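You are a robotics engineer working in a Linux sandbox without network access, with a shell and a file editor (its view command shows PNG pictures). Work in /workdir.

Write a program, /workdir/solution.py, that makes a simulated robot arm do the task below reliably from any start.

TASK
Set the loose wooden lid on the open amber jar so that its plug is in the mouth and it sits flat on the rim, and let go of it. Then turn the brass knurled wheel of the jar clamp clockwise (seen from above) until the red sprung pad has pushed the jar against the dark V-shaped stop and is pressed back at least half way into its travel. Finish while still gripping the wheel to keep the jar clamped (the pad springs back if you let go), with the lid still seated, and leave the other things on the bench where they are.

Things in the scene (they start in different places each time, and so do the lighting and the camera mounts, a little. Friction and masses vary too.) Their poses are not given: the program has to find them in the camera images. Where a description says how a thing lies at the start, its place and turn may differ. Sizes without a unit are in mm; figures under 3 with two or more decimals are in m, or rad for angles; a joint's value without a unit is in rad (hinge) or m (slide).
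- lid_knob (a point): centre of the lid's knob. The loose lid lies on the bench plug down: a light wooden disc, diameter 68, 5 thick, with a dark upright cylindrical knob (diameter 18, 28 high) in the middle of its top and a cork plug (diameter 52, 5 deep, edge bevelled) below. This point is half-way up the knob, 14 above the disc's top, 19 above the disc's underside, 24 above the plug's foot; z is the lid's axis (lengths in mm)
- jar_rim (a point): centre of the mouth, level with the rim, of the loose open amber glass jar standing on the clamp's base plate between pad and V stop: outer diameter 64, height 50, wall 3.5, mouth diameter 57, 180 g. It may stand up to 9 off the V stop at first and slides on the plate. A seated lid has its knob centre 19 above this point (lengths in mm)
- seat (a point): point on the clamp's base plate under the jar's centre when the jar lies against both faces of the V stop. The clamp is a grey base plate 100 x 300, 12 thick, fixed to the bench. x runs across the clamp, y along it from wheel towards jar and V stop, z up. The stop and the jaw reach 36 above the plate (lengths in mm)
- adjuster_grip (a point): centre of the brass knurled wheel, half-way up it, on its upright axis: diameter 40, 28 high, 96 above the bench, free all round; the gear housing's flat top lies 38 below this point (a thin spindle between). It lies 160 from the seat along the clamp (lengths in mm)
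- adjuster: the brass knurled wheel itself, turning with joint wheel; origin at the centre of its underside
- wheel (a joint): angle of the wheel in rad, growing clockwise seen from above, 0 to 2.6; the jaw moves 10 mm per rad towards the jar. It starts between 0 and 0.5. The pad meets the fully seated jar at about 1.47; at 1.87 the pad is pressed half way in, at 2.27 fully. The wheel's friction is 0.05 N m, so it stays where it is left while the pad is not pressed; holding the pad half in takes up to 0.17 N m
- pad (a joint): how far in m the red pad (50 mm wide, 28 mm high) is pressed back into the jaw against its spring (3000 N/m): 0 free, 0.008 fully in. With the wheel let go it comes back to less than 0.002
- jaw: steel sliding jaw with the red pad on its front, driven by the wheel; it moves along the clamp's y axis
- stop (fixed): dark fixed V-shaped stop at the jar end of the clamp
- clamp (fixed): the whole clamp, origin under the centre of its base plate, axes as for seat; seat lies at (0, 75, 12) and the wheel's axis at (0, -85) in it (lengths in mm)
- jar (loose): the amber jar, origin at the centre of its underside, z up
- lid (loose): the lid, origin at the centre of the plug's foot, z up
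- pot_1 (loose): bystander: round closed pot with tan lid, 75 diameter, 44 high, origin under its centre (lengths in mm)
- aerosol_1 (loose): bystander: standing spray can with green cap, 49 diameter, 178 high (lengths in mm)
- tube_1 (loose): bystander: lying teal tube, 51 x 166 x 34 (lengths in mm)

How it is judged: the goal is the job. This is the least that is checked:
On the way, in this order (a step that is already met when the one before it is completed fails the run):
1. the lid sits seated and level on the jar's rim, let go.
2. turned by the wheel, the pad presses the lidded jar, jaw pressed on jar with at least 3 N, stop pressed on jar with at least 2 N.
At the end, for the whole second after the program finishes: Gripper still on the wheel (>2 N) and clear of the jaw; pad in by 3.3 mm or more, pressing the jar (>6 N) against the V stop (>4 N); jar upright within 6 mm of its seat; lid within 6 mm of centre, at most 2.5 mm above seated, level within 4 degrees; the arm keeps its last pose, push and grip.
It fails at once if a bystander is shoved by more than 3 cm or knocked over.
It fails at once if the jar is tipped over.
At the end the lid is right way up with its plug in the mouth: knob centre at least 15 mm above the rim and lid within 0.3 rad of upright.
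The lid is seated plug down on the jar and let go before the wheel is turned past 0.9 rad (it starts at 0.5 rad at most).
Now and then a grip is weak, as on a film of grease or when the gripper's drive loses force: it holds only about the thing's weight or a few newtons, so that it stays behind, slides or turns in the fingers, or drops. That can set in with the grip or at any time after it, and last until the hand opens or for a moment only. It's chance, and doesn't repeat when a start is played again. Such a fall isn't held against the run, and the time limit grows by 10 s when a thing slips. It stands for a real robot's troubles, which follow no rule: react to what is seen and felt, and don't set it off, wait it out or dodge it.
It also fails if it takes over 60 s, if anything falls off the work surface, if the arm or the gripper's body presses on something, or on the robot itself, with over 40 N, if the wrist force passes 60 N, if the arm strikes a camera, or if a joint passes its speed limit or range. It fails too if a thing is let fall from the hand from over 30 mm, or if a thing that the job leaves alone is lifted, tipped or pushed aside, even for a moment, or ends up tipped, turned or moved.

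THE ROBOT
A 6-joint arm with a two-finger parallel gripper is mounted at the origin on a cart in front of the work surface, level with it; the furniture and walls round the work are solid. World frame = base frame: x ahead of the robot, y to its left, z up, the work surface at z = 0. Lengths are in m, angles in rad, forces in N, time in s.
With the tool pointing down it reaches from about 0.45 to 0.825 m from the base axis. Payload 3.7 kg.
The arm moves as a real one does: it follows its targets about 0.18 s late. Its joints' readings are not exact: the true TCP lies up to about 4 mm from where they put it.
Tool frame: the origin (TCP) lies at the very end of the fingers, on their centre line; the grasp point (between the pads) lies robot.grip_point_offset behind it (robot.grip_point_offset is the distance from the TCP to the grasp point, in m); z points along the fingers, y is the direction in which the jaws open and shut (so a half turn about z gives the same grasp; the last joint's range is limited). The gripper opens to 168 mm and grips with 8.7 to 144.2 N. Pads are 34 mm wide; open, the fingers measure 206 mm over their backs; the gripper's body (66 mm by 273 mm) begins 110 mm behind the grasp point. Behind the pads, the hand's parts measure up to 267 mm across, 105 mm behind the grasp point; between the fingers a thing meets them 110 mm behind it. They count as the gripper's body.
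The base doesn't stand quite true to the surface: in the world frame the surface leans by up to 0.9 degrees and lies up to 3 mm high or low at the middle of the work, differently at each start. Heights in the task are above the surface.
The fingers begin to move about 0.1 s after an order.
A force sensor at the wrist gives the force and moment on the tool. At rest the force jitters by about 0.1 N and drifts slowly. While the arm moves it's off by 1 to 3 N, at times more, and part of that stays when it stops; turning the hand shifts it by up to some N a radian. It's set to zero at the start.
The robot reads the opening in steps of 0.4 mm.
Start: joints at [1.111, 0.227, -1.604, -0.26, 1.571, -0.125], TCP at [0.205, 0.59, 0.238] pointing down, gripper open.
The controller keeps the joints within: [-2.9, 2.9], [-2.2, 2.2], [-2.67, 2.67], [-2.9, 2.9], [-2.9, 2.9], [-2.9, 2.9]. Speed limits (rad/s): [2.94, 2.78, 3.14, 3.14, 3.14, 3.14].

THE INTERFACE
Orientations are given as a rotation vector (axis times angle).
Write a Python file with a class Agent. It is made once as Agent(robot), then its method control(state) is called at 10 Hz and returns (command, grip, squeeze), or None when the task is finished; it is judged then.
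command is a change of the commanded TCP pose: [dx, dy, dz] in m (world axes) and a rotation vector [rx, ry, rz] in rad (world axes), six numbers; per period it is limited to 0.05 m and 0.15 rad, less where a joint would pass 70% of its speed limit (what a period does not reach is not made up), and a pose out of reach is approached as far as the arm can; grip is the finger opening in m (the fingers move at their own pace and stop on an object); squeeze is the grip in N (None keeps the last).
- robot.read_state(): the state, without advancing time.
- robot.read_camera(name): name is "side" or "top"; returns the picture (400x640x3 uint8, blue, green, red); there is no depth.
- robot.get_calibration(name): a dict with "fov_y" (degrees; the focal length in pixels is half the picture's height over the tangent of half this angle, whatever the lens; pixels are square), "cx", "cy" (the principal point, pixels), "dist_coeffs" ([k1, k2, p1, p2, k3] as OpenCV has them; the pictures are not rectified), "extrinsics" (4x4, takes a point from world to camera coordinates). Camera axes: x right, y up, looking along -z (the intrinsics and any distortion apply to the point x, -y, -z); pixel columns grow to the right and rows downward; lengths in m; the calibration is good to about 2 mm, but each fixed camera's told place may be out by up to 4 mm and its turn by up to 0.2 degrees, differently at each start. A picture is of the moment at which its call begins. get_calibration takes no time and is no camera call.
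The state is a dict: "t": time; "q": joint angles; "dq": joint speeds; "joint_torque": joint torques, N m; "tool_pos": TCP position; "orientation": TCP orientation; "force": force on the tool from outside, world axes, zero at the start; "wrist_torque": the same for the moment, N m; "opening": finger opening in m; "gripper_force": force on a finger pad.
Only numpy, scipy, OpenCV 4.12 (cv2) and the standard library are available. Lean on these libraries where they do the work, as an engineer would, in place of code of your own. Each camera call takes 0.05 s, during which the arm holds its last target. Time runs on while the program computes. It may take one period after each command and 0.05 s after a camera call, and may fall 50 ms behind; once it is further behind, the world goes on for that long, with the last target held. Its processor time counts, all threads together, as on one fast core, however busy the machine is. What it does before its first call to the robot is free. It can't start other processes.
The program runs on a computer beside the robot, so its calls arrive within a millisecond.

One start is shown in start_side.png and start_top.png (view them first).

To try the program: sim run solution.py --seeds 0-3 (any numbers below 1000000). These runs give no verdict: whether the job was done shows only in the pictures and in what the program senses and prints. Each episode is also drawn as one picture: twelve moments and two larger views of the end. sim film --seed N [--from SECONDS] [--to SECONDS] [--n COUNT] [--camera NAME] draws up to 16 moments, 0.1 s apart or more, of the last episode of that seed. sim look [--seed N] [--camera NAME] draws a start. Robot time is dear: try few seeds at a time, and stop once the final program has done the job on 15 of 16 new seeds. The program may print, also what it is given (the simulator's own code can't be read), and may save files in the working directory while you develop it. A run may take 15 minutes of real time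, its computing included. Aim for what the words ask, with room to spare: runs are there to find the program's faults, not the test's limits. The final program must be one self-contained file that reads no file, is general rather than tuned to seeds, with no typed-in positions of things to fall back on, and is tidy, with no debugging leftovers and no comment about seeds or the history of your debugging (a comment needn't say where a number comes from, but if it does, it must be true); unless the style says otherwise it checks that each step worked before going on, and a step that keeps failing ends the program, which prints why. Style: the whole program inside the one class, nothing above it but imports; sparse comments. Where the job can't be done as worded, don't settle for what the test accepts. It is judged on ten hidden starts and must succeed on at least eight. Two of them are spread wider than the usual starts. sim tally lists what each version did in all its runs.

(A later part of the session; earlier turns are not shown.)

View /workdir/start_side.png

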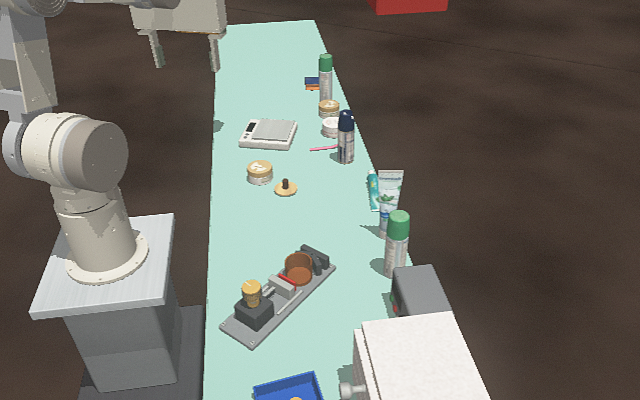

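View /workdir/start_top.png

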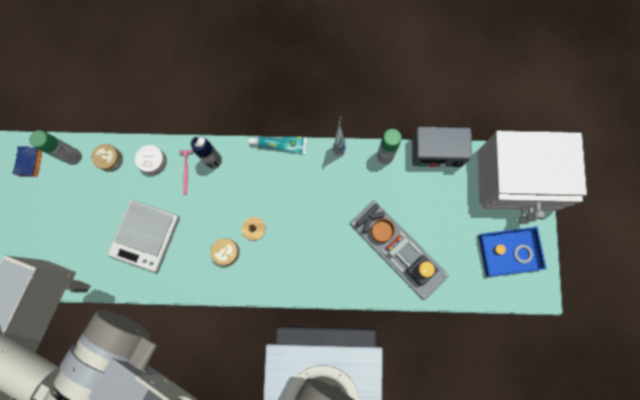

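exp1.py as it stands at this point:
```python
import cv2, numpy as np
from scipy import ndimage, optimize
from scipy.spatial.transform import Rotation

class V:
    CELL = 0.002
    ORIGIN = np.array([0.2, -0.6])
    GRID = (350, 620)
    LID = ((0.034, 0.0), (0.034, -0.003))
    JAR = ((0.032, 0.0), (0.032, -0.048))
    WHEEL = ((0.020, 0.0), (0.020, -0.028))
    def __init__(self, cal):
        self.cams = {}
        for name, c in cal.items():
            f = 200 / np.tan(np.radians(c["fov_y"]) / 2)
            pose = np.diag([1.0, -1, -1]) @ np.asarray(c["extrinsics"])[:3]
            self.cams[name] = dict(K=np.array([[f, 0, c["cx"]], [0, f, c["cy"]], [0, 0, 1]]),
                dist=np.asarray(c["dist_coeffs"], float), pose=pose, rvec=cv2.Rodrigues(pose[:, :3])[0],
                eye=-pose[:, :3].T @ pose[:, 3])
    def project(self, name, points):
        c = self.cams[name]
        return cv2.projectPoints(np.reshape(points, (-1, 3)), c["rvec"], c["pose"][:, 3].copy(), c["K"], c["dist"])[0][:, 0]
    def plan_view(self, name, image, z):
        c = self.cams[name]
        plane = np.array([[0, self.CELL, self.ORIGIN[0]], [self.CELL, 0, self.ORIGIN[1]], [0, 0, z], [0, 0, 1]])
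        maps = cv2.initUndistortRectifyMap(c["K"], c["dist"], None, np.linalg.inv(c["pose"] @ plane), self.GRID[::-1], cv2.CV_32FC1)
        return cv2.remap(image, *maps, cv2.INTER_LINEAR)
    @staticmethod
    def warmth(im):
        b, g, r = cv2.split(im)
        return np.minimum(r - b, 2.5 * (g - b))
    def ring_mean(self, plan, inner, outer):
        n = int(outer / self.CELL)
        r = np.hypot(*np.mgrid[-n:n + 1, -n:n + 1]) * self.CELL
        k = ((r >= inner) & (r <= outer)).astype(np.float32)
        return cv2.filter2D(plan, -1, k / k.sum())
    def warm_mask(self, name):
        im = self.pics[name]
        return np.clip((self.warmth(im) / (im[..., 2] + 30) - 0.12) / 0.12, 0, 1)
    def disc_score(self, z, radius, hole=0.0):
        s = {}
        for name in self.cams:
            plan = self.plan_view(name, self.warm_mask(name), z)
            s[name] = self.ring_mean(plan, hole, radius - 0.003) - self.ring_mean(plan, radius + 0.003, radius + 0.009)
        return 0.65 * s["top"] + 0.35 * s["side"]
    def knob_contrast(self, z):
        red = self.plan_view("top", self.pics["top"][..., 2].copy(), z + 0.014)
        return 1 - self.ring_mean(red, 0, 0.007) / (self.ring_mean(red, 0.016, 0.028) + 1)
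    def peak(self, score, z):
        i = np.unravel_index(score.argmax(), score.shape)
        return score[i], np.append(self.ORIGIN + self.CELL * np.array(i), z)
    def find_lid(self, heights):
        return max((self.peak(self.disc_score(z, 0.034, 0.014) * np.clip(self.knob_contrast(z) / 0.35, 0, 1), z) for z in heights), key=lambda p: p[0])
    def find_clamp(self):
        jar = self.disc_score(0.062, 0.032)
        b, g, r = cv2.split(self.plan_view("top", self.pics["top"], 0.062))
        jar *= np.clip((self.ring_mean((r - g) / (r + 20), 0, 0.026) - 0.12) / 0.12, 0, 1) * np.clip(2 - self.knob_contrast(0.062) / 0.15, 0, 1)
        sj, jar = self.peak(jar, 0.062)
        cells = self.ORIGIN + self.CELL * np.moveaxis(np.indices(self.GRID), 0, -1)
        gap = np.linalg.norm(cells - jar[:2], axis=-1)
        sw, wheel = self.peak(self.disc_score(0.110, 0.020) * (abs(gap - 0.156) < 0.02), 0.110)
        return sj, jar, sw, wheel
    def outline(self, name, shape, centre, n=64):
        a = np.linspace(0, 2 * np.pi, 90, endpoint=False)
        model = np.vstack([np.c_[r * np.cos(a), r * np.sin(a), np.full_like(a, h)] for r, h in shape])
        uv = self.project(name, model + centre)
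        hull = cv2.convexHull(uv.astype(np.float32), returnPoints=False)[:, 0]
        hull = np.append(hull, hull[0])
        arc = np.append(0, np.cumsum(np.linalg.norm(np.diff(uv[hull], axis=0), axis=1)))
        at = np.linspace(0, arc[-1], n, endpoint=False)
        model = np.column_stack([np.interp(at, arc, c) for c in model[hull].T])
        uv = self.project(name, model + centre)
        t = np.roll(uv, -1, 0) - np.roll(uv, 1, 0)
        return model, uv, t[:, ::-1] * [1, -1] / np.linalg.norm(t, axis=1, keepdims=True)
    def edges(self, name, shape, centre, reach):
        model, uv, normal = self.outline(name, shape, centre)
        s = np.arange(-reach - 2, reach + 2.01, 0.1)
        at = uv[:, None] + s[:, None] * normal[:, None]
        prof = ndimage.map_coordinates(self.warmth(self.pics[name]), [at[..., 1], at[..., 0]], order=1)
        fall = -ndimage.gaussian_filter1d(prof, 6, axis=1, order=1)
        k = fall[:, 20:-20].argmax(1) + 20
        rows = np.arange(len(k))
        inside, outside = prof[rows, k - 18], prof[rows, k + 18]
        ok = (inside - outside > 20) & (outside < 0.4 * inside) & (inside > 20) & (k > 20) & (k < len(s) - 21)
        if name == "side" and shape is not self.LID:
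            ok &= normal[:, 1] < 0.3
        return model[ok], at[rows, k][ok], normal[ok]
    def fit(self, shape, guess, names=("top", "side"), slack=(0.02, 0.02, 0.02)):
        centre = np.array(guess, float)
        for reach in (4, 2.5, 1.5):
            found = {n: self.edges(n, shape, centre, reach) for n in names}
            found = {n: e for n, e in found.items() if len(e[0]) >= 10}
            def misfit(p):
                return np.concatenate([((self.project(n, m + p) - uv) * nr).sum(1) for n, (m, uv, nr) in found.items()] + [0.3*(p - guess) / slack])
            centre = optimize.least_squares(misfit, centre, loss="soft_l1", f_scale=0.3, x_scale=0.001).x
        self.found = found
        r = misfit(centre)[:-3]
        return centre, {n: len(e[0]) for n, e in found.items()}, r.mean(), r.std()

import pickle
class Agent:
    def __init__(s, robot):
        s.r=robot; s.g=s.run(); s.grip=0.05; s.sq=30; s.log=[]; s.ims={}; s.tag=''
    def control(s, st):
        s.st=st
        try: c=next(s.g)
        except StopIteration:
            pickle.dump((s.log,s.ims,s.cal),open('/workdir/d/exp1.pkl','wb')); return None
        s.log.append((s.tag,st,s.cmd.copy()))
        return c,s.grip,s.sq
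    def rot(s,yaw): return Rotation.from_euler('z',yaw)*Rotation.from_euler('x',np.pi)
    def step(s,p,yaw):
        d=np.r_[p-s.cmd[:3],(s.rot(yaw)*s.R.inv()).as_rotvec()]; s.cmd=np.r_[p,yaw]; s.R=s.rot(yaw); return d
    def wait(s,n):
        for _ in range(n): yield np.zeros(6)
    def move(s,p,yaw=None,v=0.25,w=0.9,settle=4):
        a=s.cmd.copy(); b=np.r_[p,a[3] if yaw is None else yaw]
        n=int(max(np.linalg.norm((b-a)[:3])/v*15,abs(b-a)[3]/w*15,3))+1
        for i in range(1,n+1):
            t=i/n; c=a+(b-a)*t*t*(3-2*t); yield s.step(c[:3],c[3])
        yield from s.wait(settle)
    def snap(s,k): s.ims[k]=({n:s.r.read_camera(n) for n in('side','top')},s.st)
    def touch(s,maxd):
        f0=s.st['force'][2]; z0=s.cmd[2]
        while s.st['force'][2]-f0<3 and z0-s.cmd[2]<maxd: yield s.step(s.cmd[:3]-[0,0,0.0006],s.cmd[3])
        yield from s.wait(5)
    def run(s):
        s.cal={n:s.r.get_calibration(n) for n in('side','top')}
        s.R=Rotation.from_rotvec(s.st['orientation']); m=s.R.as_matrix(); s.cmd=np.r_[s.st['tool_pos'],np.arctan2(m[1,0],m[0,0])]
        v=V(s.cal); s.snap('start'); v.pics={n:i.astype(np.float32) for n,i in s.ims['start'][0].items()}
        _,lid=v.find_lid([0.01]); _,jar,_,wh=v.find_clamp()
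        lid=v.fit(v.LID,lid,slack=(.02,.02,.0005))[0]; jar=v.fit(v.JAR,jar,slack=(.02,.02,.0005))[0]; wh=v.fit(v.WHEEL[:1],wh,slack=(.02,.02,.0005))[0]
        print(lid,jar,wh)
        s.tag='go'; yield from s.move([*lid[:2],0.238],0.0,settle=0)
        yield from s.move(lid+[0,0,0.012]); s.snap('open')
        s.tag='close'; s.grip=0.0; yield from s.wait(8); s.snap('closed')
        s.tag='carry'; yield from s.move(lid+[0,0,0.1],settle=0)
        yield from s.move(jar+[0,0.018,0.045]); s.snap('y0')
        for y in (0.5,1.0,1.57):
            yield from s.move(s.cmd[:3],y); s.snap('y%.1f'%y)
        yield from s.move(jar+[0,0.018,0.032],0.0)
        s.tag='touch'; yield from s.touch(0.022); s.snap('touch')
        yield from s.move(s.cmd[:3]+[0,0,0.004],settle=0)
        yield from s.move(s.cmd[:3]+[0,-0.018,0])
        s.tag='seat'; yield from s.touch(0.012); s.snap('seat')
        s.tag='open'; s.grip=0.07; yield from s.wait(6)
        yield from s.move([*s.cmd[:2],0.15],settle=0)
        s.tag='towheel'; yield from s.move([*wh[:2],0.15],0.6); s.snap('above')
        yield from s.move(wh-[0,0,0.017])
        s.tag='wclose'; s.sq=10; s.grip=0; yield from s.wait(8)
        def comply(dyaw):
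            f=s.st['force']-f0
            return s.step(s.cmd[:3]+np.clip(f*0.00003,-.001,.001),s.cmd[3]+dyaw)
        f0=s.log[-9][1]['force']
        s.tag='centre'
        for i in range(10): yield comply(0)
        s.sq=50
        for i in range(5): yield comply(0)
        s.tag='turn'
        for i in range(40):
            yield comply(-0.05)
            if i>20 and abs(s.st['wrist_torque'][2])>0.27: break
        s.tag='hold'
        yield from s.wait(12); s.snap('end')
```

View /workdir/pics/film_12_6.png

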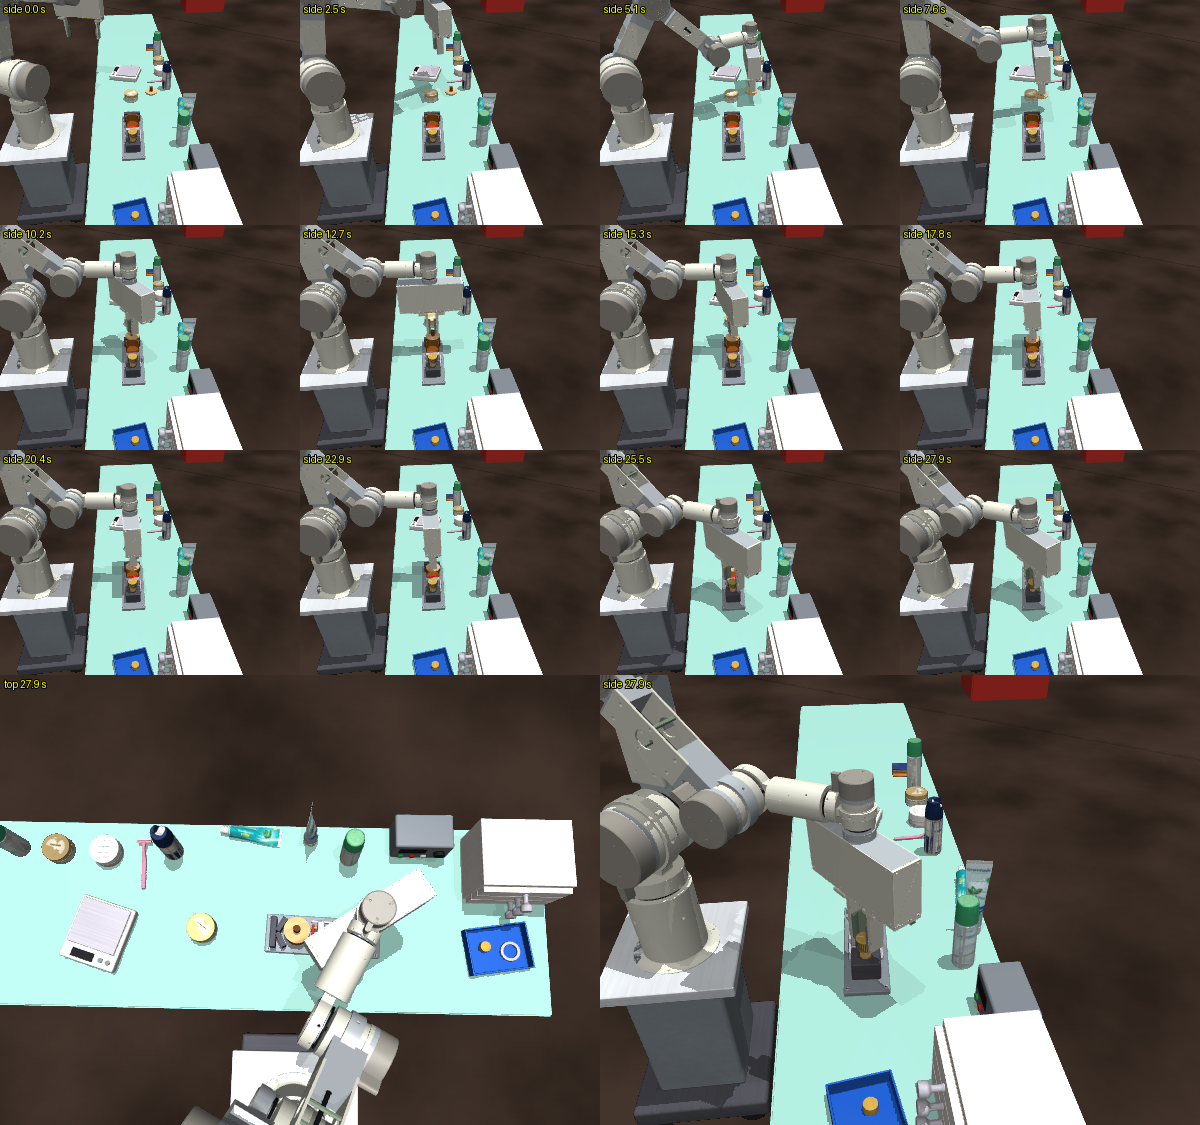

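```bash
cd /workdir; python3 - <<'E'
t=open('exp1.py').read()
t=t.replace("        return c,s.grip,s.sq","        pickle.dump(s.log[-1],s.f); s.f.flush()\n        return c,s.grip,s.sq")
t=t.replace("s.r=robot; s.g","s.f=open('/workdir/d/exp1.log','wb'); s.r=robot; s.g")
t=t.replace("for n in('side','top')},s.st)","for n in('side','top')},s.st); pickle.dump((k,s.ims[k],s.cal),s.f)")
t=t.replace("f*0.00003,-.001,.001","f*0.000006,-.0005,.0005").replace("for i in range(10): yield comply(0)\n        s.sq=50","for i in range(25): yield comply(0)\n        s.sq=25")
t=t.replace("slack=(.02,.02,.0005)","slack=(.02,.02,.00001)").replace("jar+[0,0.018,0.032]","jar+[0,0.018,0.034]")
open('exp1.py','w').write(t)
E
sim run exp1.py --seeds 6; cat > rd.py <<'E'
import pickle
def rd(p):
    f=open(p,'rb');L=[];I={};cal=None
    while True:
        try:x=pickle.load(f)
        except Exception:break
        if isinstance(x[1],dict):L.append(x)
        else:I[x[0]]=x[1];cal=x[2]
    return L,I,cal
E
python3 - <<'E'
from rd import *
import numpy as np,cv2
np.set_printoptions(precision=2,suppress=True,linewidth=200)
L,I,cal=rd('d/exp1.log')
for i,(tag,st,c) in enumerate(L):
    if tag in('go','carry','towheel') and i%4: continue
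    print('%-7s %.2f'%(tag,st['t']),c[:3]*1000,'%.2f'%c[3],(st['tool_pos']-c[:3])*1000,'F',st['force'],'M',np.array2string(st['wrist_torque'],precision=3),'%.1f %.1f q6 %.2f'%(st['opening']*1000,st['gripper_force'],st['q'][5]))
E
```

```text
seed 6: ran (35.66 s, 0.06 s of it while the program computed)
  peaks (forces smoothed over 0.04 s; joint_speed as a share of its limit): {'wrist_N': 29.14, 'joint_speed': 0.39}
  printed:
    [0.57806498 0.30577163 0.0100023 ] [0.45296699 0.00111674 0.06200045] [ 0.44399768 -0.15283775  0.11000059]
seed 6 drawn, picture: /workdir/pics/film_13_6.png
1 run
go      0.00 [206.44 588.92 237.96] 1.23 [-1.3   0.99 -0.  ] F [0. 0. 0.] M [ 0.001 -0.007  0.005] 167.9 0.0 q6 -0.13
go      0.56 [234.58 567.48 237.96] 1.14 [-21.7   16.8    0.38] F [-0.18  0.58  0.32] M [0.019 0.056 0.005] 127.9 0.0 q6 -0.11
go      0.96 [290.6  524.8  237.97] 0.95 [-38.36  30.08   0.7 ] F [-1.1   0.97 -0.99] M [ 0.017  0.05  -0.013] 65.4 0.0 q6 -0.07
go      1.36 [362.77 469.81 237.98] 0.71 [-48.05  37.69   0.87] F [ 1.07 -0.19  0.12] M [0.003 0.026 0.011] 50.1 0.0 q6 0.01
go      1.76 [439.35 411.46 237.98] 0.46 [-50.46  38.81   0.89] F [ 0.1  -0.68  0.08] M [-0.033  0.018 -0.   ] 50.1 0.0 q6 0.10
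go      2.16 [508.58 358.71 237.99] 0.23 [-44.45  34.38   1.2 ] F [ 1.12 -0.49  0.47] M [-0.058 -0.025  0.03 ] 50.1 0.0 q6 0.20
go      2.56 [558.74 320.5  238.  ] 0.06 [-30.9   24.02   0.87] F [ 1.43 -1.86  0.71] M [-0.068 -0.061  0.03 ] 50.1 0.0 q6 0.29
go      2.96 [578.06 305.77 238.  ] 0.00 [-9.77  8.1   0.36] F [ 0.56 -2.51 -0.51] M [-0.086 -0.07   0.034] 50.1 0.0 q6 0.35
go      3.36 [578.06 305.77 189.24] 0.00 [ 0.84  1.42 42.21] F [ 1.59 -0.64  2.53] M [-0.043 -0.022  0.044] 50.1 0.0 q6 0.37
go      3.76 [578.06 305.77  93.28] 0.00 [ 0.92  1.3  66.22] F [ 0.91 -2.78  0.86] M [-0.061  0.007  0.045] 50.1 0.0 q6 0.37
go      4.16 [578.06 305.77  25.64] 0.00 [-0.1   0.9  39.72] F [ 1.07 -0.84 -1.17] M [-0.054 -0.013  0.048] 50.1 0.0 q6 0.37
go      4.56 [578.06 305.77  22.  ] 0.00 [-0.36  0.46  1.5 ] F [ 0.49 -1.6  -0.38] M [-0.055 -0.013  0.045] 50.1 0.0 q6 0.37
close   4.76 [578.06 305.77  22.  ] 0.00 [0.95 0.77 2.31] F [ 0.43 -1.52  0.27] M [-0.048  0.009  0.045] 50.1 0.0 q6 0.37
close   4.96 [578.06 305.77  22.  ] 0.00 [0.48 0.53 1.22] F [ 0.48 -1.3  -0.16] M [-0.041 -0.004  0.033] 50.1 0.0 q6 0.37
close   5.06 [578.06 305.77  22.  ] 0.00 [0.32 0.46 0.84] F [ 0.4  -1.4   0.17] M [-0.048  0.015  0.041] 40.4 0.0 q6 0.37
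close   5.16 [578.06 305.77  22.  ] 0.00 [0.28 0.44 0.7 ] F [ 0.38 -1.48 -0.15] M [-0.036  0.004  0.042] 25.4 0.0 q6 0.37
close   5.26 [578.06 305.77  22.  ] 0.00 [0.29 0.4  0.67] F [ 0.11 -1.38  0.52] M [-0.007  0.07   0.045] 17.2 30.0 q6 0.37
close   5.36 [578.06 305.77  22.  ] 0.00 [0.3  0.41 0.67] F [-0.18 -1.55  0.88] M [-0.05   0.128  0.035] 17.2 30.0 q6 0.37
close   5.46 [578.06 305.77  22.  ] 0.00 [0.3  0.41 0.67] F [-0.36 -1.63  1.56] M [-0.083  0.172  0.038] 17.2 30.0 q6 0.37
close   5.56 [578.06 305.77  22.  ] 0.00 [0.31 0.41 0.67] F [-0.53 -1.96  1.96] M [-0.122  0.21   0.027] 17.2 30.0 q6 0.37
carry   5.96 [578.06 305.77  66.  ] 0.00 [ -1.51  -0.29 -42.11] F [ 0.64 -0.99 -2.28] M [-0.012 -0.048  0.037] 17.2 30.0 q6 0.37
carry   6.36 [577.06 303.47 109.98] 0.00 [  1.98   2.97 -17.29] F [ 0.51 -0.4   1.32] M [-0.029 -0.009  0.026] 17.2 30.0 q6 0.37
carry   6.76 [556.63 256.67 109.49] 0.00 [14.46 35.42 -1.85] F [ 1.35 -0.25 -1.92] M [ 0.082 -0.055  0.054] 17.2 30.0 q6 0.35
carry   7.16 [520.45 173.75 108.62] 0.00 [24.61 56.64 -0.02] F [ 1.42 -1.16  0.03] M [ 0.019 -0.033  0.037] 17.2 30.0 q6 0.27
carry   7.56 [482.51  86.82 107.71] 0.00 [24.96 56.58  0.62] F [-0.04 -3.14 -1.57] M [-0.038 -0.02   0.05 ] 17.2 30.0 q6 0.13
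carry   7.96 [456.83  27.98 107.09] 0.00 [15.57 35.17  0.68] F [ 0.6  -2.7  -0.47] M [-0.119  0.039  0.046] 17.2 30.0 q6 -0.03
carry   8.36 [452.97  19.12 107.  ] 0.00 [1.64 3.01 0.64] F [ 0.11 -2.34 -0.05] M [-0.126  0.023  0.047] 17.2 30.0 q6 -0.12
carry   8.86 [452.97  19.12 107.  ] 0.06 [0.2  0.7  0.43] F [ 0.39 -1.3  -0.19] M [-0.039 -0.01   0.036] 17.2 30.0 q6 -0.13
carry   9.26 [452.97  19.12 107.  ] 0.37 [0.24 0.45 0.53] F [ 0.81 -1.62 -1.04] M [-0.033 -0.036  0.056] 17.2 30.0 q6 -0.29
carry   9.66 [452.97  19.12 107.  ] 0.50 [0.26 0.45 0.54] F [ 1.06 -0.58 -1.01] M [-0.    -0.021  0.04 ] 17.2 30.0 q6 -0.57
carry   10.06 [452.97  19.12 107.  ] 0.52 [0.29 0.41 0.58] F [ 0.25 -0.21 -0.64] M [ 0.02  -0.     0.009] 17.2 30.0 q6 -0.63
carry   10.56 [452.97  19.12 107.  ] 0.79 [0.22 0.38 0.54] F [ 0.64 -0.6  -0.14] M [-0.012 -0.001  0.008] 17.2 30.0 q6 -0.73
carry   10.96 [452.97  19.12 107.  ] 1.00 [0.08 0.42 0.42] F [-0.22 -0.2  -0.02] M [0.02  0.011 0.009] 17.2 30.0 q6 -1.02
carry   11.36 [452.97  19.12 107.  ] 1.00 [-0.02  0.43  0.34] F [ 0.17 -0.29 -0.28] M [-0.007 -0.004 -0.008] 17.2 30.0 q6 -1.13
carry   11.86 [452.97  19.12 107.  ] 1.20 [-0.08  0.43  0.3 ] F [ 0.4  -0.46 -0.14] M [ 0.011 -0.    -0.016] 17.2 30.0 q6 -1.17
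carry   12.26 [452.97  19.12 107.  ] 1.51 [-0.01  0.43  0.38] F [-0.47 -0.42 -0.29] M [ 0.012  0.001 -0.007] 17.2 30.0 q6 -1.44
carry   12.66 [452.97  19.12 107.  ] 1.57 [0.01 0.43 0.42] F [-0.82 -0.16 -0.41] M [ 0.016  0.04  -0.005] 17.2 30.0 q6 -1.68
carry   13.16 [452.97  19.12 106.83] 1.55 [0.23 0.4  0.79] F [-0.68  0.13 -0.92] M [ 0.026  0.028 -0.013] 17.2 30.0 q6 -1.70
carry   13.56 [452.97  19.12 105.61] 1.37 [0.45 0.37 1.82] F [-0.4  -0.02 -0.7 ] M [-0.001  0.014 -0.01 ] 17.2 30.0 q6 -1.63
carry   13.96 [452.97  19.12 103.59] 1.08 [0.99 0.3  2.77] F [-0.25 -0.08 -1.25] M [ 0.013  0.037 -0.014] 17.2 30.0 q6 -1.41
carry   14.36 [452.97  19.12 101.2 ] 0.74 [1.   0.3  2.98] F [ 0.03 -1.11 -0.01] M [0.003 0.001 0.001] 17.2 30.0 q6 -1.10
carry   14.76 [452.97  19.12  98.85] 0.41 [1.02 0.3  2.89] F [ 0.65 -0.78 -0.45] M [-0.01  -0.012  0.03 ] 17.2 30.0 q6 -0.76
carry   15.16 [452.97  19.12  96.99] 0.14 [1.03 0.29 2.52] F [ 1.06 -0.32 -0.18] M [-0.033  0.008  0.026] 17.2 30.0 q6 -0.44
carry   15.56 [452.97  19.12  96.04] 0.01 [1.04 0.29 1.86] F [ 0.31 -1.09 -0.3 ] M [-0.03  -0.009  0.033] 17.2 30.0 q6 -0.22
carry   15.96 [452.97  19.12  96.  ] 0.00 [0.46 0.18 0.78] F [ 0.68 -1.64 -0.62] M [-0.031 -0.019  0.06 ] 17.2 30.0 q6 -0.13
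touch   16.16 [452.97  19.12  95.4 ] 0.00 [0.3  0.35 1.23] F [ 0.37 -1.35 -0.44] M [-0.03  -0.012  0.059] 17.2 30.0 q6 -0.13
touch   16.26 [452.97  19.12  94.8 ] 0.00 [0.29 0.39 1.79] F [ 0.82 -1.57 -0.45] M [-0.048  0.002  0.052] 17.2 30.0 q6 -0.13
touch   16.36 [452.97  19.12  94.2 ] 0.00 [0.33 0.4  2.14] F [ 0.5  -1.47 -0.21] M [-0.041 -0.011  0.04 ] 17.2 30.0 q6 -0.13
touch   16.46 [452.97  19.12  93.6 ] 0.00 [0.25 0.41 2.14] F [ 0.81 -1.59 -0.19] M [-0.055 -0.007  0.055] 17.2 30.0 q6 -0.13
touch   16.56 [452.97  19.12  93.  ] 0.00 [0.18 0.41 2.06] F [ 0.94 -1.24 -0.32] M [-0.018 -0.012  0.047] 17.2 30.0 q6 -0.13
touch   16.66 [452.97  19.12  92.4 ] 0.00 [0.17 0.41 2.06] F [ 1.03 -1.55 -0.61] M [-0.016 -0.027  0.055] 17.2 30.0 q6 -0.13
touch   16.76 [452.97  19.12  91.8 ] 0.00 [0.19 0.41 2.09] F [ 0.92 -1.88 -0.54] M [-0.044 -0.03   0.067] 17.2 30.0 q6 -0.13
touch   16.86 [452.97  19.12  91.2 ] 0.00 [0.2  0.4  2.11] F [ 0.66 -1.49 -0.17] M [-0.028 -0.012  0.058] 17.2 30.0 q6 -0.13
touch   16.96 [452.97  19.12  90.6 ] 0.00 [0.2  0.4  2.12] F [ 0.56 -1.51 -0.12] M [-0.032 -0.02   0.042] 17.2 30.0 q6 -0.13
touch   17.06 [452.97  19.12  90.  ] 0.00 [0.2  0.4  2.12] F [ 0.6  -1.64 -0.38] M [-0.042 -0.023  0.052] 17.2 30.0 q6 -0.13
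touch   17.16 [452.97  19.12  89.4 ] 0.00 [0.21 0.4  2.13] F [ 0.7  -1.2  -0.48] M [-0.032 -0.006  0.044] 17.2 30.0 q6 -0.13
touch   17.26 [452.97  19.12  88.8 ] 0.00 [0.21 0.4  2.13] F [ 0.47 -1.08 -0.45] M [-0.029 -0.014  0.033] 17.2 30.0 q6 -0.13
touch   17.36 [452.97  19.12  88.2 ] 0.00 [0.21 0.4  2.13] F [ 0.3  -1.06 -0.4 ] M [-0.016 -0.012  0.045] 17.2 30.0 q6 -0.13
touch   17.46 [452.97  19.12  87.6 ] 0.00 [0.2  0.4  2.13] F [ 0.68 -1.2  -0.49] M [-0.026 -0.009  0.044] 17.2 30.0 q6 -0.13
touch   17.56 [452.97  19.12  87.  ] 0.00 [0.21 0.41 2.13] F [ 0.81 -1.19 -0.69] M [-0.015  0.002  0.036] 17.2 30.0 q6 -0.13
touch   17.66 [452.97  19.12  86.4 ] 0.00 [0.21 0.4  2.13] F [ 0.35 -1.13 -0.84] M [-0.023 -0.006  0.041] 17.2 30.0 q6 -0.13
touch   17.76 [452.97  19.12  85.8 ] 0.00 [0.21 0.4  2.13] F [ 0.61 -1.13 -0.44] M [-0.022 -0.018  0.039] 17.2 30.0 q6 -0.13
touch   17.86 [452.97  19.12  85.2 ] 0.00 [0.21 0.4  2.13] F [ 0.99 -1.38 -0.65] M [-0.026 -0.021  0.056] 17.2 30.0 q6 -0.13
touch   17.96 [452.97  19.12  84.6 ] 0.00 [0.21 0.4  2.13] F [ 0.54 -1.32 -0.54] M [-0.024 -0.009  0.038] 17.2 30.0 q6 -0.13
touch   18.06 [452.97  19.12  84.  ] 0.00 [0.21 0.4  2.13] F [ 0.51 -1.27 -0.29] M [-0.03  -0.021  0.044] 17.2 30.0 q6 -0.13
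touch   18.16 [452.97  19.12  83.4 ] 0.00 [0.21 0.4  2.13] F [ 0.54 -1.92 -0.62] M [-0.036 -0.007  0.029] 17.2 30.0 q6 -0.13
touch   18.26 [452.97  19.12  83.4 ] 0.00 [0.45 0.37 1.74] F [-0.5  -1.38  4.71] M [-0.003  0.271  0.034] 17.2 30.0 q6 -0.13
touch   18.36 [452.97  19.12  83.4 ] 0.00 [0.96 0.31 1.65] F [-1.42 -1.48  9.05] M [0.028 0.458 0.047] 17.2 30.0 q6 -0.13
touch   18.46 [452.97  19.12  83.4 ] 0.00 [1.25 0.27 1.62] F [-1.29 -1.15 10.07] M [0.047 0.486 0.044] 17.2 30.0 q6 -0.13
touch   18.56 [452.97  19.12  83.4 ] 0.00 [1.33 0.26 1.61] F [-0.89 -1.21 10.25] M [0.047 0.503 0.042] 17.2 30.0 q6 -0.13
touch   18.66 [452.97  19.12  83.4 ] 0.00 [1.35 0.26 1.62] F [-1.17 -1.3  10.15] M [0.039 0.485 0.031] 17.2 30.0 q6 -0.13
touch   18.76 [452.97  19.12  84.03] 0.00 [1.36 0.25 0.99] F [-1.05 -1.21 10.14] M [0.042 0.505 0.035] 17.2 30.0 q6 -0.13
touch   18.96 [452.97  19.12  85.4 ] 0.00 [ 1.36  0.25 -0.38] F [-1.43 -1.24 10.03] M [0.046 0.508 0.037] 17.2 30.0 q6 -0.13
touch   19.06 [452.97  19.12  86.78] 0.00 [ 1.29  0.26 -1.77] F [-0.28 -1.41 10.84] M [-0.039  0.208  0.02 ] 17.2 30.0 q6 -0.13
touch   19.16 [452.97  19.12  87.4 ] 0.00 [ 0.57  0.33 -2.31] F [ 1.8  -1.44  5.92] M [-0.053 -0.37   0.061] 17.2 30.0 q6 -0.13
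touch   19.26 [452.97  16.3   87.4 ] 0.00 [-0.62  3.3  -2.12] F [ 0.31 -1.22 -0.89] M [-0.027  0.016  0.053] 17.2 30.0 q6 -0.13
touch   19.36 [452.97  10.12  87.4 ] 0.00 [-0.7   9.49 -1.12] F [ 0.68 -1.21 -0.19] M [-0.009 -0.011  0.04 ] 17.2 30.0 q6 -0.13
touch   19.46 [452.97   3.93  87.4 ] 0.00 [-0.18 14.56 -0.1 ] F [ 0.91 -0.99 -0.16] M [ 0.071 -0.017  0.055] 17.2 30.0 q6 -0.13
touch   19.56 [452.97   1.12  87.4 ] 0.00 [-0.03 13.27  0.19] F [ 0.95 -1.11  0.06] M [ 0.034 -0.005  0.053] 17.2 30.0 q6 -0.14
touch   19.66 [452.97   1.12  87.4 ] 0.00 [0.11 7.36 0.31] F [ 0.96 -0.87  0.22] M [-0.078 -0.02   0.043] 17.2 30.0 q6 -0.15
touch   19.76 [452.97   1.12  87.4 ] 0.00 [0.19 2.67 0.42] F [ 0.85 -2.52 -0.08] M [-0.14  -0.007  0.05 ] 17.2 30.0 q6 -0.16
touch   19.86 [452.97   1.12  87.4 ] 0.00 [0.22 0.74 0.48] F [ 0.85 -1.53 -0.48] M [-0.095  0.003  0.035] 17.2 30.0 q6 -0.17
touch   19.96 [452.97   1.12  87.4 ] 0.00 [0.23 0.51 0.52] F [ 0.66 -1.07 -0.09] M [-0.032 -0.009  0.043] 17.2 30.0 q6 -0.17
seat    20.06 [452.97   1.12  86.8 ] 0.00 [0.24 0.51 1.15] F [ 0.71 -0.89 -0.31] M [-0.024 -0.011  0.035] 17.2 30.0 q6 -0.17
seat    20.16 [452.97   1.12  86.2 ] 0.00 [0.24 0.51 1.75] F [ 0.7  -0.89 -0.27] M [-0.026 -0.001  0.031] 17.2 30.0 q6 -0.17
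seat    20.26 [452.97   1.12  85.6 ] 0.00 [0.31 0.49 2.39] F [ 0.25 -0.75 -0.42] M [-0.016  0.015  0.037] 17.2 30.0 q6 -0.17
seat    20.36 [452.97   1.12  85.  ] 0.00 [0.89 0.4  3.06] F [ 0.34 -1.31 -0.49] M [-0.026 -0.     0.033] 17.2 30.0 q6 -0.17
seat    20.46 [452.97   1.12  84.4 ] 0.00 [0.84 0.41 2.88] F [ 0.7  -0.91 -0.18] M [-0.022 -0.001  0.044] 17.2 30.0 q6 -0.17
seat    20.56 [452.97   1.12  83.8 ] 0.00 [0.44 0.46 2.4 ] F [ 0.43 -1.79  0.43] M [-0.054  0.003  0.047] 17.2 30.0 q6 -0.17
seat    20.66 [452.97   1.12  83.2 ] 0.00 [0.3  0.42 2.23] F [ 0.58 -1.44 -0.6 ] M [-0.037 -0.009  0.04 ] 17.2 30.0 q6 -0.17
seat    20.76 [452.97   1.12  82.6 ] 0.00 [0.27 0.38 2.2 ] F [ 0.49 -1.52 -0.14] M [-0.035 -0.014  0.042] 17.2 30.0 q6 -0.17
seat    20.86 [452.97   1.12  82.  ] 0.00 [0.25 0.37 2.18] F [ 0.49 -1.48 -0.27] M [-0.034 -0.008  0.052] 17.2 30.0 q6 -0.17
seat    20.96 [452.97   1.12  81.4 ] 0.00 [0.23 0.36 2.16] F [ 0.52 -1.2  -0.29] M [-0.021 -0.012  0.052] 17.2 30.0 q6 -0.17
seat    21.06 [452.97   1.12  80.8 ] 0.00 [0.22 0.36 2.15] F [-0.06 -1.8  -0.09] M [-0.047  0.062  0.045] 17.2 30.0 q6 -0.17
seat    21.16 [452.97   1.12  80.2 ] 0.00 [0.25 0.35 2.18] F [ 0.43 -1.65 -0.3 ] M [-0.06   0.034  0.043] 17.2 30.0 q6 -0.17
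seat    21.26 [452.97   1.12  79.6 ] 0.00 [0.16 0.37 2.1 ] F [ 0.37 -1.08 -0.49] M [-0.058  0.084  0.051] 17.2 30.0 q6 -0.17
seat    21.36 [452.97   1.12  79.  ] 0.00 [0.15 0.37 2.08] F [ 0.62 -1.54 -0.07] M [-0.065  0.073  0.05 ] 17.2 30.0 q6 -0.17
seat    21.46 [452.97   1.12  78.4 ] 0.00 [0.18 0.36 2.11] F [ 0.34 -1.29  0.21] M [-0.07   0.094  0.048] 17.2 30.0 q6 -0.17
seat    21.56 [452.97   1.12  78.4 ] 0.00 [0.45 0.32 1.74] F [-0.61 -1.45  4.67] M [0.062 0.265 0.04 ] 17.2 30.0 q6 -0.17
seat    21.66 [452.97   1.12  78.4 ] 0.00 [1.02 0.23 1.7 ] F [-0.88 -1.    9.44] M [0.096 0.452 0.056] 17.2 30.0 q6 -0.17
seat    21.76 [452.97   1.12  78.4 ] 0.00 [1.32 0.17 1.68] F [-1.13 -1.19 10.98] M [0.091 0.515 0.05 ] 17.2 30.0 q6 -0.17
seat    21.86 [452.97   1.12  78.4 ] 0.00 [1.4  0.16 1.68] F [-1.14 -0.95 10.67] M [0.114 0.509 0.045] 17.2 30.0 q6 -0.17
seat    21.96 [452.97   1.12  78.4 ] 0.00 [1.42 0.16 1.68] F [-1.23 -0.88 10.49] M [0.108 0.53  0.04 ] 17.2 30.0 q6 -0.17
open    22.06 [452.97   1.12  78.4 ] 0.00 [1.42 0.15 1.68] F [-1.17 -1.05 10.63] M [0.102 0.538 0.047] 17.2 30.0 q6 -0.17
open    22.26 [452.97   1.12  78.4 ] 0.00 [1.42 0.15 1.68] F [-1.2  -0.98 10.77] M [0.122 0.552 0.061] 17.2 30.0 q6 -0.17
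open    22.36 [452.97   1.12  78.4 ] 0.00 [0.76 0.27 1.02] F [-0.01 -1.5   0.28] M [-0.036  0.017  0.043] 26.9 0.0 q6 -0.17
open    22.46 [452.97   1.12  78.4 ] 0.00 [0.37 0.33 0.61] F [ 0.27 -1.19 -0.1 ] M [-0.016  0.     0.05 ] 41.9 0.0 q6 -0.17
open    22.56 [452.97   1.12  78.4 ] 0.00 [0.25 0.35 0.5 ] F [ 0.2  -1.33 -0.07] M [-0.023 -0.003  0.033] 57.2 0.0 q6 -0.17
open    22.66 [452.97   1.12  78.4 ] 0.00 [0.18 0.36 0.45] F [ 0.14 -1.23 -0.33] M [-0.02  -0.02   0.042] 68.1 0.0 q6 -0.17
open    22.76 [452.97   1.12  85.85] 0.00 [ 0.13  0.37 -7.03] F [ 0.33 -1.25 -0.44] M [-0.009 -0.019  0.047] 69.9 0.0 q6 -0.17
open    22.86 [452.97   1.12 103.6 ] 0.00 [ -0.62   0.5  -25.2 ] F [ 1.29 -0.8  -0.35] M [-0.021 -0.085  0.042] 69.9 0.0 q6 -0.17
open    22.96 [452.97   1.12 124.8 ] 0.00 [ -2.89   0.89 -44.67] F [ 0.13 -0.74 -3.42] M [-0.03  -0.004  0.047] 69.9 0.0 q6 -0.17
open    23.06 [452.97   1.12 142.55] 0.00 [ -2.97   0.9  -51.58] F [ 0.17 -1.77 -2.27] M [-0.026 -0.036  0.05 ] 69.9 0.0 q6 -0.17
open    23.16 [452.97   1.12 150.  ] 0.00 [ -1.4    0.64 -40.47] F [-0.17 -2.37 -1.13] M [-0.033 -0.036  0.047] 69.9 0.0 q6 -0.17
towheel 23.36 [452.19 -12.3  150.  ] 0.05 [ 2.35 13.41 -5.98] F [-0.03 -0.9   2.83] M [ 0.001 -0.009  0.043] 69.9 0.0 q6 -0.17
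towheel 23.76 [447.87 -86.33 150.  ] 0.34 [ 2.41 53.16 -1.28] F [ 0.46 -1.21 -0.53] M [ 0.069 -0.027  0.03 ] 69.9 0.0 q6 -0.39
towheel 24.16 [ 444.21 -149.25  150.  ] 0.59 [ 1.36 38.11 -0.8 ] F [ 0.53 -1.47  1.14] M [-0.082 -0.014  0.008] 69.9 0.0 q6 -0.85
towheel 24.56 [ 444.   -152.84  150.  ] 0.60 [-1.17  1.82 -1.08] F [-0.03 -0.82 -0.02] M [-0.07  -0.002  0.02 ] 69.9 0.0 q6 -1.09
towheel 25.06 [ 444.   -152.84  101.91] 0.60 [ 2.59 -0.5  45.98] F [0.62 0.19 2.8 ] M [-0.012 -0.012  0.016] 69.9 0.0 q6 -1.10
towheel 25.46 [ 444.   -152.84   93.  ] 0.60 [-0.91  1.19  1.03] F [ 0.38 -0.41 -1.45] M [ 0.01  -0.009  0.024] 69.9 0.0 q6 -1.10
wclose  25.66 [ 444.   -152.84   93.  ] 0.60 [0.99 0.09 1.91] F [ 0.53 -0.49  0.19] M [ 0.016 -0.017  0.027] 69.9 0.0 q6 -1.10
wclose  25.76 [ 444.   -152.84   93.  ] 0.60 [0.89 0.11 1.79] F [ 0.52 -0.47 -0.04] M [ 0.002 -0.011  0.024] 69.9 0.0 q6 -1.10
wclose  25.86 [ 444.   -152.84   93.  ] 0.60 [0.79 0.13 1.69] F [ 0.76 -0.42 -0.27] M [-0.002 -0.035  0.019] 60.2 0.0 q6 -1.10
wclose  25.96 [ 444.   -152.84   93.  ] 0.60 [0.68 0.63 1.34] F [-15.69  16.13  15.11] M [4.376 4.403 0.07 ] 46.8 9.5 q6 -1.10
wclose  26.06 [ 444.   -152.84   93.  ] 0.60 [1.1  2.01 1.1 ] F [-12.73  14.76  20.97] M [4.527 3.93  0.017] 44.9 10.1 q6 -1.10
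wclose  26.16 [ 444.   -152.84   93.  ] 0.60 [1.12 2.04 1.1 ] F [-12.86  14.59  20.67] M [4.543 3.938 0.018] 44.9 10.1 q6 -1.10
wclose  26.26 [ 444.   -152.84   93.  ] 0.60 [1.12 2.04 1.1 ] F [-12.75  14.78  20.74] M [4.562 3.942 0.022] 44.9 10.1 q6 -1.10
wclose  26.36 [ 444.   -152.84   93.  ] 0.60 [1.12 2.04 1.1 ] F [-12.83  14.74  20.81] M [4.561 3.941 0.027] 44.9 10.1 q6 -1.10
centre  26.46 [ 443.91 -152.75   93.12] 0.60 [1.2  1.95 0.98] F [-12.81  14.64  20.62] M [4.57  3.955 0.03 ] 44.9 10.1 q6 -1.10
centre  26.56 [ 443.83 -152.65   93.25] 0.60 [1.28 1.86 0.85] F [-12.89  14.65  20.89] M [4.558 3.942 0.027] 44.9 10.1 q6 -1.10
centre  26.66 [ 443.75 -152.56   93.37] 0.60 [1.37 1.76 0.73] F [-12.9   14.84  20.76] M [4.57  3.954 0.021] 44.9 10.1 q6 -1.10
centre  26.76 [ 443.67 -152.47   93.49] 0.60 [1.45 1.67 0.61] F [-12.79  14.74  20.74] M [4.562 3.94  0.03 ] 44.9 10.1 q6 -1.10
centre  26.86 [ 443.58 -152.37   93.61] 0.60 [1.47 1.66 0.48] F [-12.75  14.99  20.42] M [4.595 3.859 0.008] 44.5 10.1 q6 -1.10
centre  26.96 [ 443.51 -152.28   93.73] 0.60 [1.4  1.78 0.38] F [-11.99  15.35  18.97] M [ 4.648  3.719 -0.006] 44.1 10.1 q6 -1.10
centre  27.06 [ 443.43 -152.18   93.83] 0.60 [1.32 1.91 0.28] F [-11.97  15.23  17.94] M [ 4.683  3.613 -0.001] 43.4 10.1 q6 -1.10
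centre  27.16 [ 443.35 -152.08   93.93] 0.60 [1.24 2.03 0.18] F [-11.5   15.33  16.89] M [ 4.69   3.511 -0.007] 43.0 10.1 q6 -1.10
centre  27.26 [ 443.28 -151.99   94.03] 0.60 [1.17 2.15 0.08] F [-11.4   15.51  16.44] M [ 4.711  3.445 -0.006] 42.6 10.1 q6 -1.10
centre  27.36 [ 443.21 -151.89   94.12] 0.60 [ 1.11  2.25 -0.  ] F [-11.1   15.62  15.58] M [ 4.736  3.361 -0.022] 41.9 10.1 q6 -1.10
centre  27.46 [ 443.13 -151.79   94.21] 0.60 [ 1.04  2.35 -0.08] F [-10.82  15.88  14.61] M [ 4.759  3.302 -0.023] 41.5 10.1 q6 -1.10
centre  27.56 [ 443.06 -151.69   94.29] 0.60 [ 0.98  2.44 -0.17] F [-10.67  16.22  13.87] M [ 4.779  3.221 -0.033] 41.1 10.1 q6 -1.10
centre  27.66 [ 443.   -151.59   94.37] 0.60 [ 0.92  2.53 -0.24] F [-10.06  16.09  13.14] M [ 4.787  3.164 -0.028] 40.8 10.1 q6 -1.10
centre  27.76 [ 442.93 -151.49   94.44] 0.60 [ 0.86  2.61 -0.31] F [-10.26  16.24  12.11] M [ 4.819  3.117 -0.039] 40.0 10.1 q6 -1.10
centre  27.86 [ 442.87 -151.39   94.5 ] 0.60 [ 0.81  2.66 -0.35] F [-8.88 15.04  9.29] M [ 4.404  2.625 -0.045] 40.0 10.1 q6 -1.10
centre  27.96 [ 442.84 -151.31   94.52] 0.60 [ 0.79  2.61 -0.33] F [-4.56 12.19  4.01] M [ 3.651  1.412 -0.045] 40.0 10.0 q6 -1.10
centre  28.06 [ 442.82 -151.25   94.52] 0.60 [ 0.77  2.56 -0.3 ] F [-1.25 10.63  0.1 ] M [ 3.184  0.513 -0.04 ] 39.6 10.0 q6 -1.10
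centre  28.16 [ 442.82 -151.19   94.5 ] 0.60 [ 0.74  2.52 -0.26] F [ 1.08  9.23 -2.77] M [ 2.827 -0.163 -0.027] 39.6 10.0 q6 -1.10
centre  28.26 [ 442.83 -151.13   94.47] 0.60 [ 0.72  2.49 -0.23] F [ 2.39  7.83 -4.6 ] M [ 2.375 -0.499  0.004] 39.6 10.0 q6 -1.10
centre  28.36 [ 442.84 -151.09   94.44] 0.60 [ 0.7   2.45 -0.19] F [ 2.81  6.87 -4.87] M [ 2.112 -0.609  0.011] 39.6 10.0 q6 -1.10
centre  28.46 [ 442.86 -151.05   94.41] 0.60 [ 0.69  2.41 -0.16] F [ 2.89  6.51 -4.86] M [ 2.006 -0.677  0.023] 39.6 10.0 q6 -1.10
centre  28.56 [ 442.87 -151.     94.38] 0.60 [ 0.67  2.38 -0.13] F [ 3.25  6.2  -4.82] M [ 1.925 -0.755  0.027] 39.6 10.0 q6 -1.10
centre  28.66 [ 442.88 -150.96   94.35] 0.60 [ 0.65  2.34 -0.1 ] F [ 3.52  5.89 -5.39] M [ 1.84  -0.837  0.021] 39.6 10.0 q6 -1.10
centre  28.76 [ 442.9  -150.93   94.31] 0.60 [ 0.63  2.31 -0.06] F [ 3.93  5.4  -5.49] M [ 1.768 -0.919  0.029] 39.6 10.0 q6 -1.10
centre  28.86 [ 442.92 -150.89   94.28] 0.60 [ 0.61  2.28 -0.03] F [ 4.18  5.07 -5.59] M [ 1.669 -0.988  0.034] 39.6 10.0 q6 -1.10
centre  28.96 [ 442.94 -150.86   94.24] 0.60 [0.59 2.24 0.01] F [ 4.28  4.95 -6.16] M [ 1.623 -1.048  0.021] 39.6 10.0 q6 -1.10
centre  29.06 [ 442.97 -150.83   94.2 ] 0.60 [0.56 2.22 0.05] F [ 5.44  4.2  -6.96] M [ 1.47  -1.264  0.034] 39.6 25.0 q6 -1.10
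centre  29.16 [ 442.99 -150.8    94.15] 0.60 [0.53 2.2  0.1 ] F [ 5.41  3.8  -7.26] M [ 1.402 -1.321  0.056] 39.6 25.0 q6 -1.10
centre  29.26 [ 443.02 -150.77   94.1 ] 0.60 [0.51 2.17 0.15] F [ 5.03  3.85 -7.74] M [ 1.413 -1.236  0.045] 39.6 25.0 q6 -1.10
centre  29.36 [ 443.04 -150.75   94.06] 0.60 [0.48 2.14 0.19] F [ 5.22  3.94 -7.47] M [ 1.387 -1.217  0.057] 39.6 25.0 q6 -1.10
turn    29.46 [ 443.07 -150.72   94.01] 0.55 [0.47 2.12 0.24] F [ 4.84  3.78 -7.55] M [ 1.379 -1.144  0.066] 39.6 25.0 q6 -1.10
turn    29.56 [ 443.09 -150.69   93.96] 0.50 [0.44 2.08 0.3 ] F [ 5.62  3.51 -8.59] M [ 1.279 -1.293  0.094] 39.6 25.0 q6 -1.09
turn    29.66 [ 443.14 -150.68   93.88] 0.45 [0.43 1.99 0.4 ] F [  8.24   2.06 -12.13] M [ 0.781 -2.023  0.085] 39.6 25.0 q6 -1.07
turn    29.76 [ 443.19 -150.67   93.8 ] 0.40 [0.45 1.85 0.48] F [ 10.2   -0.06 -13.09] M [ 0.412 -2.504  0.107] 39.6 25.0 q6 -1.03
turn    29.86 [ 443.25 -150.68   93.72] 0.35 [0.46 1.69 0.57] F [ 11.29  -1.08 -14.14] M [-0.008 -3.019  0.12 ] 39.6 25.0 q6 -0.98
turn    29.96 [ 443.33 -150.68   93.63] 0.30 [0.46 1.52 0.67] F [ 13.2   -1.65 -15.12] M [-0.317 -3.381  0.104] 39.6 25.0 q6 -0.93
turn    30.06 [ 443.4  -150.7    93.53] 0.25 [0.46 1.35 0.76] F [ 13.47  -3.37 -15.35] M [-0.601 -3.591  0.119] 39.6 25.0 q6 -0.88
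turn    30.16 [ 443.48 -150.72   93.45] 0.20 [0.46 1.18 0.84] F [ 13.71  -3.78 -14.1 ] M [-0.809 -3.651  0.113] 39.6 25.0 q6 -0.83
turn    30.26 [ 443.55 -150.74   93.37] 0.15 [0.44 1.   0.91] F [ 13.71  -4.41 -12.56] M [-0.968 -3.624  0.134] 39.6 25.0 q6 -0.78
turn    30.36 [ 443.63 -150.77   93.3 ] 0.10 [0.42 0.83 0.96] F [ 13.16  -5.34 -11.06] M [-1.115 -3.541  0.145] 39.6 25.0 q6 -0.73
turn    30.46 [ 443.7  -150.79   93.24] 0.05 [0.39 0.65 1.02] F [13.4  -4.81 -9.46] M [-1.237 -3.457  0.13 ] 39.6 25.0 q6 -0.68
turn    30.56 [ 443.77 -150.83   93.2 ] 0.00 [0.36 0.49 1.06] F [12.71 -6.63 -7.89] M [-1.401 -3.363  0.126] 39.6 25.0 q6 -0.63
turn    30.66 [ 443.84 -150.86   93.15] -0.05 [0.32 0.3  1.1 ] F [12.26 -5.78 -8.32] M [-1.494 -3.169  0.141] 39.6 25.0 q6 -0.58
turn    30.76 [ 443.9  -150.89   93.1 ] -0.10 [0.27 0.13 1.13] F [11.16 -6.75 -6.91] M [-1.542 -2.852  0.146] 39.6 25.0 q6 -0.53
turn    30.86 [ 443.96 -150.93   93.07] -0.15 [ 0.23 -0.05  1.16] F [10.19 -6.31 -5.51] M [-1.561 -2.539  0.138] 39.6 25.0 q6 -0.48
turn    30.96 [ 444.   -150.96   93.04] -0.20 [ 0.18 -0.22  1.18] F [ 8.7  -6.88 -4.14] M [-1.62  -2.208  0.144] 39.6 25.0 q6 -0.43
turn    31.06 [ 444.04 -151.     93.03] -0.25 [ 0.13 -0.39  1.19] F [ 7.86 -6.78 -2.32] M [-1.683 -1.909  0.14 ] 39.6 25.0 q6 -0.38
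turn    31.16 [ 444.08 -151.04   93.01] -0.30 [ 0.06 -0.56  1.2 ] F [ 7.87 -7.09 -2.43] M [-1.762 -1.648  0.141] 39.6 25.0 q6 -0.33
turn    31.26 [ 444.11 -151.07   93.  ] -0.35 [-0.   -0.73  1.21] F [ 5.81 -6.97 -2.08] M [-1.883 -1.412  0.144] 39.6 25.0 q6 -0.28
turn    31.36 [ 444.14 -151.11   92.99] -0.40 [-0.07 -0.89  1.21] F [ 4.65 -7.26 -0.87] M [-1.942 -1.138  0.144] 39.6 25.0 q6 -0.23
turn    31.46 [ 444.15 -151.16   92.99] -0.45 [-0.14 -1.05  1.2 ] F [ 3.69 -7.78  0.53] M [-2.032 -0.841  0.139] 39.6 25.0 q6 -0.18
turn    31.56 [ 444.16 -151.2    92.99] -0.50 [-0.22 -1.2   1.2 ] F [ 2.54 -8.6  -0.36] M [-2.114 -0.59   0.157] 39.6 25.0 q6 -0.13
turn    31.66 [ 444.17 -151.25   93.  ] -0.55 [-0.3  -1.35  1.19] F [ 2.36 -8.1   1.44] M [-2.204 -0.286  0.147] 39.6 25.0 q6 -0.08
turn    31.76 [ 444.17 -151.3    93.01] -0.60 [-0.38 -1.49  1.17] F [ 0.42 -8.91  2.42] M [-2.256  0.073  0.152] 39.6 25.0 q6 -0.03
turn    31.86 [ 444.16 -151.34   93.03] -0.65 [-0.46 -1.63  1.15] F [-0.02 -8.33  3.96] M [-2.276  0.466  0.142] 39.6 25.0 q6 0.02
turn    31.96 [ 444.14 -151.39   93.06] -0.70 [-0.55 -1.76  1.12] F [-2.12 -8.58  4.25] M [-2.319  0.882  0.153] 39.6 25.0 q6 0.07
turn    32.06 [ 444.12 -151.43   93.09] -0.75 [-0.63 -1.89  1.08] F [-2.76 -7.86  5.73] M [-2.282  1.403  0.168] 39.6 25.0 q6 0.12
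turn    32.16 [ 444.08 -151.47   93.13] -0.80 [-0.7  -2.03  1.04] F [-5.18 -7.63  6.62] M [-2.152  2.061  0.166] 39.6 25.0 q6 0.17
turn    32.26 [ 444.03 -151.52   93.18] -0.85 [-0.75 -2.16  0.98] F [-8.33 -7.78  8.66] M [-1.941  2.9    0.166] 39.6 25.0 q6 0.22
turn    32.36 [ 443.96 -151.55   93.26] -0.90 [-0.81 -2.28  0.88] F [-10.51  -7.13  13.59] M [-1.843  3.546  0.164] 39.6 25.0 q6 0.27
turn    32.46 [ 443.87 -151.58   93.36] -0.95 [-0.86 -2.41  0.75] F [-13.2   -5.38  17.01] M [-1.662  4.296  0.167] 39.6 25.0 q6 0.32
turn    32.56 [ 443.77 -151.61   93.49] -1.00 [-0.89 -2.53  0.6 ] F [-15.57  -5.44  21.21] M [-1.462  5.105  0.179] 39.6 25.0 q6 0.37
turn    32.66 [ 443.68 -151.64   93.6 ] -1.05 [-0.98 -2.62  0.5 ] F [-14.25  -5.93  19.36] M [-1.709  5.059  0.206] 39.6 25.0 q6 0.42
turn    32.76 [ 443.59 -151.69   93.7 ] -1.10 [-1.07 -2.67  0.44] F [-14.19  -8.14  16.25] M [-2.116  4.622  0.218] 39.6 25.0 q6 0.47
turn    32.86 [ 443.51 -151.73   93.78] -1.15 [-1.18 -2.73  0.38] F [-12.58  -8.    13.72] M [-2.342  4.365  0.223] 39.6 25.0 q6 0.52
turn    32.96 [ 443.42 -151.78   93.85] -1.20 [-1.27 -2.77  0.34] F [-12.82  -9.41  12.47] M [-2.41   4.373  0.258] 39.6 25.0 q6 0.57
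hold    33.06 [ 443.42 -151.78   93.85] -1.20 [-1.45 -2.86  0.36] F [-13.71  -9.61  13.83] M [-2.363  4.538  0.276] 39.6 25.0 q6 0.62
hold    33.16 [ 443.42 -151.78   93.85] -1.20 [-1.62 -2.93  0.38] F [-14.63  -9.44  12.1 ] M [-2.345  4.719  0.249] 39.6 25.0 q6 0.66
hold    33.26 [ 443.42 -151.78   93.85] -1.20 [-1.71 -2.97  0.38] F [-14.66  -9.39  12.51] M [-2.324  4.849  0.276] 39.6 25.0 q6 0.69
hold    33.36 [ 443.42 -151.78   93.85] -1.20 [-1.73 -2.99  0.39] F [-15.1   -9.59  13.77] M [-2.222  4.928  0.266] 39.6 25.0 q6 0.70
hold    33.46 [ 443.42 -151.78   93.85] -1.20 [-1.74 -2.99  0.4 ] F [-15.29  -9.79  13.44] M [-2.262  5.007  0.286] 39.6 25.0 q6 0.70
hold    33.56 [ 443.42 -151.78   93.85] -1.20 [-1.75 -3.    0.4 ] F [-15.35  -9.7   13.6 ] M [-2.233  5.072  0.275] 39.6 25.0 q6 0.70
hold    33.66 [ 443.42 -151.78   93.85] -1.20 [-1.75 -3.    0.4 ] F [-15.69  -9.54  13.76] M [-2.211  5.109  0.278] 39.6 25.0 q6 0.70
hold    33.76 [ 443.42 -151.78   93.85] -1.20 [-1.75 -3.    0.4 ] F [-15.56  -9.74  13.47] M [-2.22   5.106  0.275] 39.6 25.0 q6 0.70
hold    33.86 [ 443.42 -151.78   93.85] -1.20 [-1.74 -3.    0.4 ] F [-15.63  -9.59  13.72] M [-2.226  5.119  0.288] 39.6 25.0 q6 0.70
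hold    33.96 [ 443.42 -151.78   93.85] -1.20 [-1.75 -2.99  0.39] F [-15.55  -9.57  13.83] M [-2.213  5.122  0.28 ] 39.6 25.0 q6 0.70
hold    34.06 [ 443.42 -151.78   93.85] -1.20 [-1.75 -3.    0.4 ] F [-15.62  -9.52  13.64] M [-2.216  5.117  0.294] 39.6 25.0 q6 0.70
hold    34.16 [ 443.42 -151.78   93.85] -1.20 [-1.75 -3.    0.4 ] F [-15.55  -9.57  13.83] M [-2.218  5.105  0.276] 39.6 25.0 q6 0.70
```

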